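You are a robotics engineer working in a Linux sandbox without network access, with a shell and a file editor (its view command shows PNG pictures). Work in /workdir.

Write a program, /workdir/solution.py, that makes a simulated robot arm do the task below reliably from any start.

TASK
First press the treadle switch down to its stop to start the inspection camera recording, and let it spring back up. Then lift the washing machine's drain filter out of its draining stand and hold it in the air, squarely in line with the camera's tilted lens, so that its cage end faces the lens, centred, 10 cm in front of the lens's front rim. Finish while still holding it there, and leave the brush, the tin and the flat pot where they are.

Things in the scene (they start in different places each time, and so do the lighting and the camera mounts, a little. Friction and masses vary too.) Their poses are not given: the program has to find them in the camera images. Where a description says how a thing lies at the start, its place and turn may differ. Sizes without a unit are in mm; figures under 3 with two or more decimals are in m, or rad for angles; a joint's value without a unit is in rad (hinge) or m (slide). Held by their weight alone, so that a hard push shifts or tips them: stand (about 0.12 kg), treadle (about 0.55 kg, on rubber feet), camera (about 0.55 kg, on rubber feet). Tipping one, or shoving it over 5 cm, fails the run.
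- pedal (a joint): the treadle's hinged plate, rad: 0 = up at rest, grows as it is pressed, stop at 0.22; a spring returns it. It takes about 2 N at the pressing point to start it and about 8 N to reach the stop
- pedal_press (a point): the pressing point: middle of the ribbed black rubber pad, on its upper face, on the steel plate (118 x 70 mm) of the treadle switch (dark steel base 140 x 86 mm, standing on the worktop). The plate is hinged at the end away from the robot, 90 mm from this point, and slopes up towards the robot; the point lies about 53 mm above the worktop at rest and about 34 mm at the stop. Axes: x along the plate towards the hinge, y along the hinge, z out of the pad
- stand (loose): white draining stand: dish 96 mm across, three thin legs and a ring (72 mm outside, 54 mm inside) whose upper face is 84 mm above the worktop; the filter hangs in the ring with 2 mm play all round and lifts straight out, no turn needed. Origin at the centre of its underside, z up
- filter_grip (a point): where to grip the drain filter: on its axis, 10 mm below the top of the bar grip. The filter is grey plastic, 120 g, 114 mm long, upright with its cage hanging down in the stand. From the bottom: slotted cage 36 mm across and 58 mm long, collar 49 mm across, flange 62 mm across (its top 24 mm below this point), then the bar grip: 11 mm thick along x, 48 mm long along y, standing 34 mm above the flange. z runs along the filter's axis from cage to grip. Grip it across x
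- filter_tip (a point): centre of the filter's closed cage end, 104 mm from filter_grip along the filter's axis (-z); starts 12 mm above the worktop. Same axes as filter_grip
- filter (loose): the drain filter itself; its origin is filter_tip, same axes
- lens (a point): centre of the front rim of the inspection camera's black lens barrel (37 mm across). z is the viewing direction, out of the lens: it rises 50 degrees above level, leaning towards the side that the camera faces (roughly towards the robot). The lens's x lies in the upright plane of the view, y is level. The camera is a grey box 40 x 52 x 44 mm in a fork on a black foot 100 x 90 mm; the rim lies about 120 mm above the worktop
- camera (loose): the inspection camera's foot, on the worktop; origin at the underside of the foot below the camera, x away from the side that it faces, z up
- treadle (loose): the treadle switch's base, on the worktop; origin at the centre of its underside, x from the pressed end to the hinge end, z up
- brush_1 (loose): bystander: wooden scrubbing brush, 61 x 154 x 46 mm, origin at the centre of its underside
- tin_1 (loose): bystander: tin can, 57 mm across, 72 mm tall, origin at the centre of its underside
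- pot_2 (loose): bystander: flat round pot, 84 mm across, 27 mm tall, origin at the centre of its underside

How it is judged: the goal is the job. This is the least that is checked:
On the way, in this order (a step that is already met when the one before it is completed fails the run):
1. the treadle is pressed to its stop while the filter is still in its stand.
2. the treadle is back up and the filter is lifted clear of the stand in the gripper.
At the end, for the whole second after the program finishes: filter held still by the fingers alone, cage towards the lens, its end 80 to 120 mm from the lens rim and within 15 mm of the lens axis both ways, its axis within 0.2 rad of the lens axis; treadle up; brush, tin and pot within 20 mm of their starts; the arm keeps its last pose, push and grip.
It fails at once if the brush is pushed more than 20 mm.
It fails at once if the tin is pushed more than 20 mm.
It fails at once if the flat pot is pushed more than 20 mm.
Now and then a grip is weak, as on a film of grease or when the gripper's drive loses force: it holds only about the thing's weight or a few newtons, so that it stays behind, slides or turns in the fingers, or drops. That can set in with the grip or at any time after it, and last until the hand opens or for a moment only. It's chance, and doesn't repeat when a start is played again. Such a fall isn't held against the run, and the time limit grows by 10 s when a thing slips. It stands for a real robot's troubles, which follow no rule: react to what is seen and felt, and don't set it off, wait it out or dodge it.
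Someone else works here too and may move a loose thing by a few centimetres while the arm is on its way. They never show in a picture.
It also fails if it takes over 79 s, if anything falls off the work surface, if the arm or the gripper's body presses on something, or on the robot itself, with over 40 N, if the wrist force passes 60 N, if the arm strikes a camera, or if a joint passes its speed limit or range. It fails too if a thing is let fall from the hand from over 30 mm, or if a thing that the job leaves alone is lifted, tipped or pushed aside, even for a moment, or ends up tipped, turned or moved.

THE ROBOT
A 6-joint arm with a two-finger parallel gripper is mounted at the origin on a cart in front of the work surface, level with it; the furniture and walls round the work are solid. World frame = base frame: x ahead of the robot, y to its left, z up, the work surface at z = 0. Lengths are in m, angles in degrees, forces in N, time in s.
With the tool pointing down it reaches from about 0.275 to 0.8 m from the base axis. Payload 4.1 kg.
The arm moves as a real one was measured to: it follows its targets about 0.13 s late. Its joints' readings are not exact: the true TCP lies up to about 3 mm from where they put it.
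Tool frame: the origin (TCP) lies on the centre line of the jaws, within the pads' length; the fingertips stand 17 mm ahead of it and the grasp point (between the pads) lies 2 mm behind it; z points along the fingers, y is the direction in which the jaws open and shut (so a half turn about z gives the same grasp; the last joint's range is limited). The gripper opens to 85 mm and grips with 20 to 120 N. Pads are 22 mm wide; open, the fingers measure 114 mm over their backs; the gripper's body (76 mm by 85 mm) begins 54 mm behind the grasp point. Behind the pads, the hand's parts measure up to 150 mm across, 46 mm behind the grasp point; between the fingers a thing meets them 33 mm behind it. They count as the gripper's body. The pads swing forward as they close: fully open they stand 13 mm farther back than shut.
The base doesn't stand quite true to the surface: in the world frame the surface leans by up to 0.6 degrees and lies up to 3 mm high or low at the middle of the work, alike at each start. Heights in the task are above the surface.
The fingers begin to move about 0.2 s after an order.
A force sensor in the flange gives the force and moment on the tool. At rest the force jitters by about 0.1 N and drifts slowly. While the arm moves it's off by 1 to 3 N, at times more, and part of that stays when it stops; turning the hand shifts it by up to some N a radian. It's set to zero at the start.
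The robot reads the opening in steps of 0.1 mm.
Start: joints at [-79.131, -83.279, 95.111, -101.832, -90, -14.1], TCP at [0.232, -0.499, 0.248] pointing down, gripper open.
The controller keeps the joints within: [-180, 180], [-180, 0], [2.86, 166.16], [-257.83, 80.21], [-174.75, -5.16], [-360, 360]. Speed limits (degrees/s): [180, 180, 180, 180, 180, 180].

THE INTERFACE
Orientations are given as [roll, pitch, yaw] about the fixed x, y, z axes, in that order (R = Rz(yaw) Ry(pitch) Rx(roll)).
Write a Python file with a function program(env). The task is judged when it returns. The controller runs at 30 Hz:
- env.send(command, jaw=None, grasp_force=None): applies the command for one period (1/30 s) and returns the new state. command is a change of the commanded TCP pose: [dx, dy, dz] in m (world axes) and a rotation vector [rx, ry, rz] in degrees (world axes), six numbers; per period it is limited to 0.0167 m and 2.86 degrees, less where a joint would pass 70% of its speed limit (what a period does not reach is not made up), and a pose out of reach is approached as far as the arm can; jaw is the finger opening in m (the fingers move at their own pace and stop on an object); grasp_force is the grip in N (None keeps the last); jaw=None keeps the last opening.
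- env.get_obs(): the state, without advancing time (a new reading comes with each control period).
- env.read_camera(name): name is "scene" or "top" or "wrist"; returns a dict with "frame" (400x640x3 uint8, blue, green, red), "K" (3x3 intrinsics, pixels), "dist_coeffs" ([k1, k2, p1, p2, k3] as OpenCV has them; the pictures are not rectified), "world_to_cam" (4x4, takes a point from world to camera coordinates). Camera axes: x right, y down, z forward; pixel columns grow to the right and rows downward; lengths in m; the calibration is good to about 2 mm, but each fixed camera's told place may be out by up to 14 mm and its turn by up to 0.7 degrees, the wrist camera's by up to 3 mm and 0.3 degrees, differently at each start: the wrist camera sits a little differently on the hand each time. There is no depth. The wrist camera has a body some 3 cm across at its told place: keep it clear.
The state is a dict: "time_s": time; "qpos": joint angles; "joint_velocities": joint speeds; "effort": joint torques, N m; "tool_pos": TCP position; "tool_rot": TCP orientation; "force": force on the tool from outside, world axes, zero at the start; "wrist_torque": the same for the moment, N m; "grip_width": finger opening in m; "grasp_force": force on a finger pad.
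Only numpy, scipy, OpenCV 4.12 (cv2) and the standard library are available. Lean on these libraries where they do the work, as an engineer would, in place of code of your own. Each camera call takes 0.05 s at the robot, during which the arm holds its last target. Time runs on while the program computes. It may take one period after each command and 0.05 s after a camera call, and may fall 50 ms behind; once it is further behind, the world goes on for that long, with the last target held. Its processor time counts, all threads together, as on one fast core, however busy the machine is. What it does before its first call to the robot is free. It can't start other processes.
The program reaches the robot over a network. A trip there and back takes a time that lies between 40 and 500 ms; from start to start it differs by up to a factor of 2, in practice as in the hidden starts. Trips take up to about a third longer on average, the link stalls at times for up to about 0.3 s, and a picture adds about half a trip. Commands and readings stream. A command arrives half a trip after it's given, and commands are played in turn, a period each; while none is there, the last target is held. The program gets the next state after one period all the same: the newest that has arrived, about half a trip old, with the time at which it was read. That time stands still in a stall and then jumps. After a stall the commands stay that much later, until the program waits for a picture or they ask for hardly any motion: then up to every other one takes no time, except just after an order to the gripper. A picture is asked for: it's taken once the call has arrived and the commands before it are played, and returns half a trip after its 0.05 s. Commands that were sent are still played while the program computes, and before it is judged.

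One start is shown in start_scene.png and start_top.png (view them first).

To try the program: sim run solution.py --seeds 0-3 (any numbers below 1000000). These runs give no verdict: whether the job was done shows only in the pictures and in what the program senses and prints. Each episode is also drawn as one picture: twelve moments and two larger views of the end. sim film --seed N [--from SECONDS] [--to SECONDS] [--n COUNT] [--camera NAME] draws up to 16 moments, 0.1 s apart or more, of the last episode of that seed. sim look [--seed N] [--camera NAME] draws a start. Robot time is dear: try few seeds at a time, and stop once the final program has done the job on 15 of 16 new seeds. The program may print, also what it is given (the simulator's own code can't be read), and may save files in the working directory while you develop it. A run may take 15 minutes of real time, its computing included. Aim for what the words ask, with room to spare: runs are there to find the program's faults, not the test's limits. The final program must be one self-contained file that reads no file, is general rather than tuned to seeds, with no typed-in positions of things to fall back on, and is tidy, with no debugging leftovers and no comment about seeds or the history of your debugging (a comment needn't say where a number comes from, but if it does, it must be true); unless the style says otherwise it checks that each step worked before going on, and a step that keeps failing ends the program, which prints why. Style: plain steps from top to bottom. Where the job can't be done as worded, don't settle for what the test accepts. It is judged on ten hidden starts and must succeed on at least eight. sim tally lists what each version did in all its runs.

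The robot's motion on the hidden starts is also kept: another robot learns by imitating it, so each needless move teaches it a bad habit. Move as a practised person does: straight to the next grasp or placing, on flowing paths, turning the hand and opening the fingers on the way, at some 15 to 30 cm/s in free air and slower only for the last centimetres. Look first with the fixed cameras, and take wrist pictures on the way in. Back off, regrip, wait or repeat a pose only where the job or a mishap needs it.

View /workdir/start_scene.png

View /workdir/start_top.png

```bash
cd /workdir; ls -la; sim --help; sim run --help; sim look --help; sim film --help; nproc; python3 -c "import cv2,scipy,numpy;print(cv2.__version__,scipy.__version__,numpy.__version__)"
```

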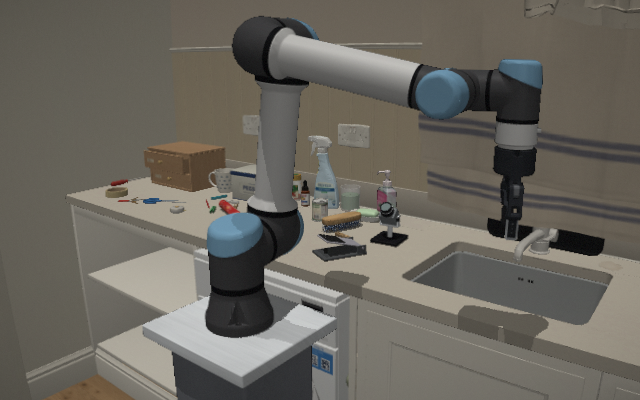

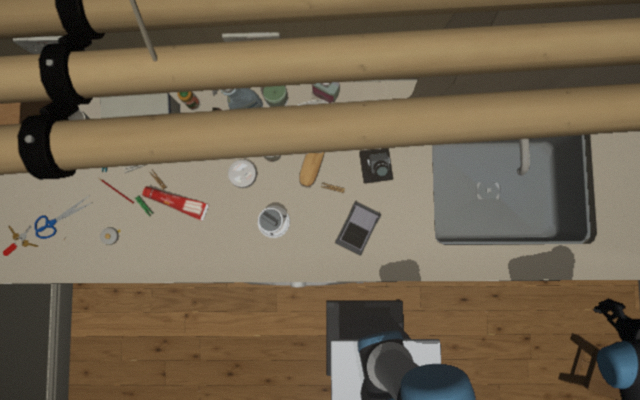

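```text
total 692
drwxr-xr-x  3 agent agent   4096 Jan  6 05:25 .
drwxr-xr-x 23 root  root    4096 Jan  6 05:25 ..
drwxr-xr-x  2 agent agent   4096 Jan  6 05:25 pics
-rw-r--r--  1 agent agent 322373 Jan  1  1970 start_scene.png
-rw-r--r--  1 agent agent 371088 Jan  1  1970 start_top.png
usage: sim [-h] {run,look,film,tally} ...

positional arguments:
  {run,look,film,tally}

options:
  -h, --help            show this help message and exit
usage: sim run [-h] [--seeds SEEDS] [--film] program

positional arguments:
  program

options:
  -h, --help     show this help message and exit
  --seeds SEEDS
  --film
usage: sim look [-h] [--seed SEED] [--camera CAMERA]

options:
  -h, --help       show this help message and exit
  --seed SEED
  --camera CAMERA
usage: sim film [-h] [--seed SEED] [--from START] [--to STOP] [--n N]
                [--camera CAMERA]

options:
  -h, --help       show this help message and exit
  --seed SEED
  --from START
  --to STOP
  --n N
  --camera CAMERA
4
4.12.0 1.16.1 2.3.5
```

```bash
cd /workdir; for s in 1 2; do sim look --seed $s; done; sim look --seed 1 --camera wrist; ls -la pics; sim tally
```

```text
picture: /workdir/pics/look_1.png
picture: /workdir/pics/look_2.png
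picture: /workdir/pics/look_3.png
total 948
drwxr-xr-x 2 agent agent   4096 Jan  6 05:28 .
drwxr-xr-x 3 agent agent   4096 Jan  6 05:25 ..
-rw-r--r-- 1 agent agent 319184 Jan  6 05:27 look_1.png
-rw-r--r-- 1 agent agent 320644 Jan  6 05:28 look_2.png
-rw-r--r-- 1 agent agent 317791 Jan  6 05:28 look_3.png
no runs yet
```

View /workdir/pics/look_1.png

View /workdir/pics/look_3.png

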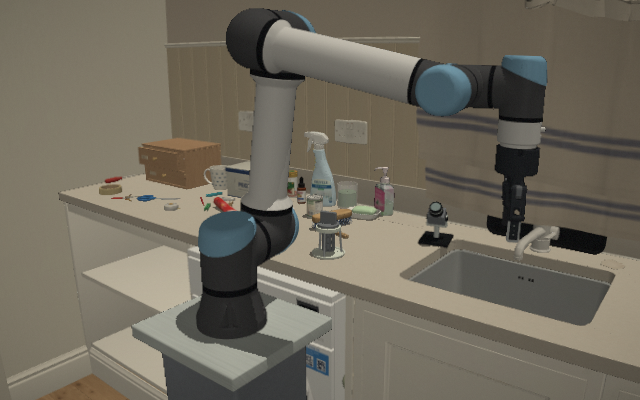

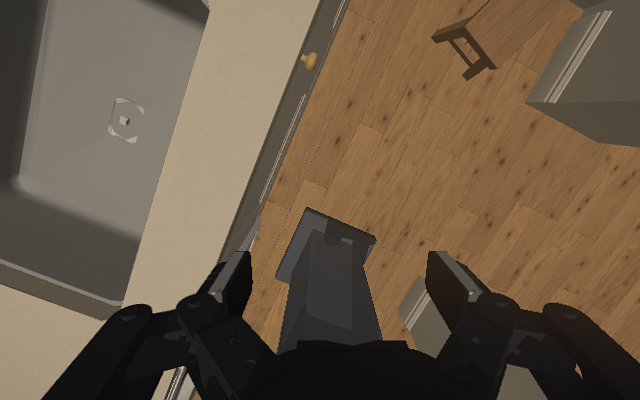

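```bash
cd /workdir; mkdir -p dev data; cat > dev/grab.py <<'E'
import pickle, time, numpy as np, os
def program(env):
    o=env.get_obs()
    d={'obs':o}
    for n in ('top','scene','wrist'):
        d[n]=env.read_camera(n); print(n, env.get_obs()['time_s'])
    np.set_printoptions(precision=4,suppress=True)
    print(o)
    for n in ('top','scene','wrist'):
        print(n,{k:v for k,v in d[n].items() if k!='frame'})
    pickle.dump(d,open('/workdir/data/g_%d.pkl'%time.time_ns(),'wb'))
E
time sim run dev/grab.py --seeds 0-7 > /tmp/o.txt; head -90 /tmp/o.txt; ls data pics
```

```text
seed 0: ran (2.54 s)
  peaks (forces smoothed over 0.04 s; joint_speed as a share of its limit): {'wrist_N': 0.02, 'joint_speed': 0.0}
  printed:
    top 0.2667
    scene 0.675
    wrist 1.125
    {'time_s': 0.0, 'qpos': array([ -79.1314,  -83.2794,   95.1115, -101.8316,  -90.0002,  -14.1009]), 'joint_velocities': array([ 0.0641, -0.0439, -0.1795, -0.0767, -0.1467,  0.006 ]), 'effort': array([  0.0751, -28.2549, -22.6459,  -2.5082,  -0.001 ,   0.0015]), 'tool_pos': array([ 0.2322, -0.4986,  0.2483]), 'tool_rot': array([179.9999,   0.0005, -65.0305]), 'force': array([0., 0., 0.]), 'wrist_torque': array([-0.    , -0.0006,  0.0004]), 'grasp_force': 0.0, 'grip_width': 0.085396}
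    top {'K': array([[467.5747,   0.    , 320.706 ],
           [  0.    , 467.5747, 198.77  ],
           [  0.    ,   0.    ,   1.    ]]), 'dist_coeffs': array([-0.0105,  0.    ,  0.    ,  0.    ,  0.    ]), 'world_to_cam': array([[-0.0031, -0.9999, -0.0156,  0.2064],
           [-0.9932,  0.0049, -0.1164,  0.5939],
           [ 0.1164,  0.0151, -0.9931,  1.3428],
           [ 0.    ,  0.    ,  0.    ,  1.    ]])}
    scene {'K': array([[542.8372,   0.    , 325.4801],
           [  0.    , 542.8372, 205.3753],
           [  0.    ,   0.    ,   1.    ]]), 'dist_coeffs': array([-0.1388,  0.    ,  0.    ,  0.    ,  0.    ]), 'world_to_cam': array([[ 0.6013, -0.7984, -0.0311, -0.2034],
           [-0.236 , -0.1403, -0.9616,  0.253 ],
           [ 0.7634,  0.5855, -0.2728,  1.1831],
           [ 0.    ,  0.    ,  0.    ,  1.    ]])}
    wrist {'K': array([[294.7133,   0.    , 321.6624],
           [  0.    , 294.7133, 199.4615],
           [  0.    ,   0.    ,   1.    ]]), 'dist_coeffs': array([-0.0172,  0.    ,  0.    ,  0.    ,  0.    ]), 'world_to_cam': array([[-0.9062, -0.4228,  0.0007,  0.0105],
           [-0.4059,  0.8704,  0.2785,  0.4929],
           [-0.1184,  0.2521, -0.9604,  0.5321],
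           [ 0.    ,  0.    ,  0.    ,  1.    ]])}
seed 1: ran (2.1 s)
  peaks (forces smoothed over 0.04 s; joint_speed as a share of its limit): {'wrist_N': 0.02, 'joint_speed': 0.0}
  printed:
    top 0.1833
    scene 0.475
    wrist 0.7167
    {'time_s': 0.0, 'qpos': array([ -79.1314,  -83.2794,   95.1108, -101.8322,  -90.0002,  -14.1003]), 'joint_velocities': array([-0.052 ,  0.038 , -0.1547, -0.0138,  0.1763,  0.1525]), 'effort': array([  0.0759, -28.2596, -22.6442,  -2.5077,   0.0029,   0.0034]), 'tool_pos': array([ 0.2322, -0.4986,  0.2483]), 'tool_rot': array([179.9996,  -0.0008, -65.0312]), 'force': array([0., 0., 0.]), 'wrist_torque': array([0.0074, 0.0049, 0.0028]), 'grasp_force': 0.0, 'grip_width': 0.085396}
    top {'K': array([[467.5747,   0.    , 320.706 ],
           [  0.    , 467.5747, 198.77  ],
           [  0.    ,   0.    ,   1.    ]]), 'dist_coeffs': array([-0.0105,  0.    ,  0.    ,  0.    ,  0.    ]), 'world_to_cam': array([[-0.019 , -0.9997, -0.0172,  0.2074],
           [-0.9955,  0.0205, -0.0921,  0.5471],
           [ 0.0925,  0.0154, -0.9956,  1.347 ],
           [ 0.    ,  0.    ,  0.    ,  1.    ]])}
    scene {'K': array([[542.8372,   0.    , 325.4801],
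           [  0.    , 542.8372, 205.3753],
           [  0.    ,   0.    ,   1.    ]]), 'dist_coeffs': array([-0.1388,  0.    ,  0.    ,  0.    ,  0.    ]), 'world_to_cam': array([[ 0.6103, -0.7922,  0.0005, -0.205 ],
           [-0.2141, -0.1655, -0.9627,  0.2515],
           [ 0.7627,  0.5874, -0.2706,  1.1545],
           [ 0.    ,  0.    ,  0.    ,  1.    ]])}
    wrist {'K': array([[294.7133,   0.    , 321.6624],
           [  0.    , 294.7133, 199.4615],
           [  0.    ,   0.    ,   1.    ]]), 'dist_coeffs': array([-0.0172,  0.    ,  0.    ,  0.    ,  0.    ]), 'world_to_cam': array([[-0.9062, -0.4228,  0.0007,  0.0105],
           [-0.4059,  0.8704,  0.2785,  0.4929],
           [-0.1184,  0.2521, -0.9604,  0.5321],
           [ 0.    ,  0.    ,  0.    ,  1.    ]])}
seed 2: ran (2.08 s)
  peaks (forces smoothed over 0.04 s; joint_speed as a share of its limit): {'wrist_N': 0.02, 'joint_speed': 0.0}
  printed:
    top 0.2417
    scene 0.4917
    wrist 0.725
    {'time_s': 0.0, 'qpos': array([ -79.1307,  -83.2794,   95.1115, -101.8316,  -90.0002,  -14.1003]), 'joint_velocities': array([-0.0729, -0.0669,  0.0954,  0.0537,  0.095 , -0.1174]), 'effort': array([  0.0751, -28.2628, -22.6461,  -2.5083,  -0.0007,  -0.0025]), 'tool_pos': array([ 0.2322, -0.4986,  0.2483]), 'tool_rot': array([179.9999,   0.0005, -65.0305]), 'force': array([0., 0., 0.]), 'wrist_torque': array([-0.0001,  0.0011,  0.0008]), 'grasp_force': 0.0, 'grip_width': 0.085396}
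    top {'K': array([[467.5747,   0.    , 320.706 ],
           [  0.    , 467.5747, 198.77  ],
           [  0.    ,   0.    ,   1.    ]]), 'dist_coeffs': array([-0.0105,  0.    ,  0.    ,  0.    ,  0.    ]), 'world_to_cam': array([[-0.0304, -0.9992, -0.0248,  0.2123],
           [-0.9927,  0.0331, -0.1161,  0.5751],
           [ 0.1168,  0.021 , -0.9929,  1.3706],
           [ 0.    ,  0.    ,  0.    ,  1.    ]])}
    scene {'K': array([[542.8372,   0.    , 325.4801],
           [  0.    , 542.8372, 205.3753],
           [  0.    ,   0.    ,   1.    ]]), 'dist_coeffs': array([-0.1388,  0.    ,  0.    ,  0.    ,  0.    ]), 'world_to_cam': array([[ 0.6104, -0.7921,  0.0046, -0.2022],
           [-0.2141, -0.1706, -0.9618,  0.2442],
           [ 0.7626,  0.5861, -0.2737,  1.1856],
           [ 0.    ,  0.    ,  0.    ,  1.    ]])}
    wrist {'K': array([[294.7133,   0.    , 321.6624],
           [  0.    , 294.7133, 199.4615],
           [  0.    ,   0.    ,   1.    ]]), 'dist_coeffs': array([-0.0172,  0.    ,  0.    ,  0.    ,  0.    ]), 'world_to_cam': array([[-0.9062, -0.4228,  0.0007,  0.0105],
           [-0.4059,  0.8704,  0.2785,  0.4929],
           [-0.1184,  0.2521, -0.9604,  0.5321],
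           [ 0.    ,  0.    ,  0.    ,  1.    ]])}
seed 3: ran (2.38 s)
  peaks (forces smoothed over 0.04 s; joint_speed as a share of its limit): {'wrist_N': 0.02, 'joint_speed': 0.0}
  printed:
    top 0.25
    scene 0.6333
    wrist 0.9833
    {'time_s': 0.0, 'qpos': array([ -79.1307,  -83.2794,   95.1108, -101.8316,  -89.9995,  -14.1003]), 'joint_velocities': array([-0.1006,  0.0922,  0.007 ,  0.0871, -0.0399, -0.078 ]), 'effort': array([  0.0721, -28.2681, -22.6469,  -2.5042,   0.001 ,  -0.0004]), 'tool_pos': array([ 0.2322, -0.4986,  0.2483]), 'tool_rot': array([-179.9996,   -0.0003,  -65.0305]), 'force': array([0., 0., 0.]), 'wrist_torque': array([-0.0058,  0.0009,  0.0044]), 'grasp_force': 0.0, 'grip_width': 0.085396}
    top {'K': array([[467.5747,   0.    , 320.706 ],
           [  0.    , 467.5747, 198.77  ],
           [  0.    ,   0.    ,   1.    ]]), 'dist_coeffs': array([-0.0105,  0.    ,  0.    ,  0.    ,  0.    ]), 'world_to_cam': array([[-0.0122, -0.9998, -0.0161,  0.1924],
           [-0.9949,  0.0137, -0.0995,  0.5691],
           [ 0.0997,  0.0148, -0.9949,  1.3734],
           [ 0.    ,  0.    ,  0.    ,  1.    ]])}
    scene {'K': array([[542.8372,   0.    , 325.4801],
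           [  0.    , 542.8372, 205.3753],
data:
g_1799213307603606994.pkl
g_1799213307708804360.pkl
g_1799213307832073894.pkl
g_1799213308228883735.pkl
g_1799213312593654079.pkl
g_1799213312674062639.pkl
g_1799213312848530809.pkl
g_1799213313631927507.pkl

pics:
look_1.png
look_2.png
look_3.png

real	0m10.314s
user	0m0.020s
sys	0m0.004s
```

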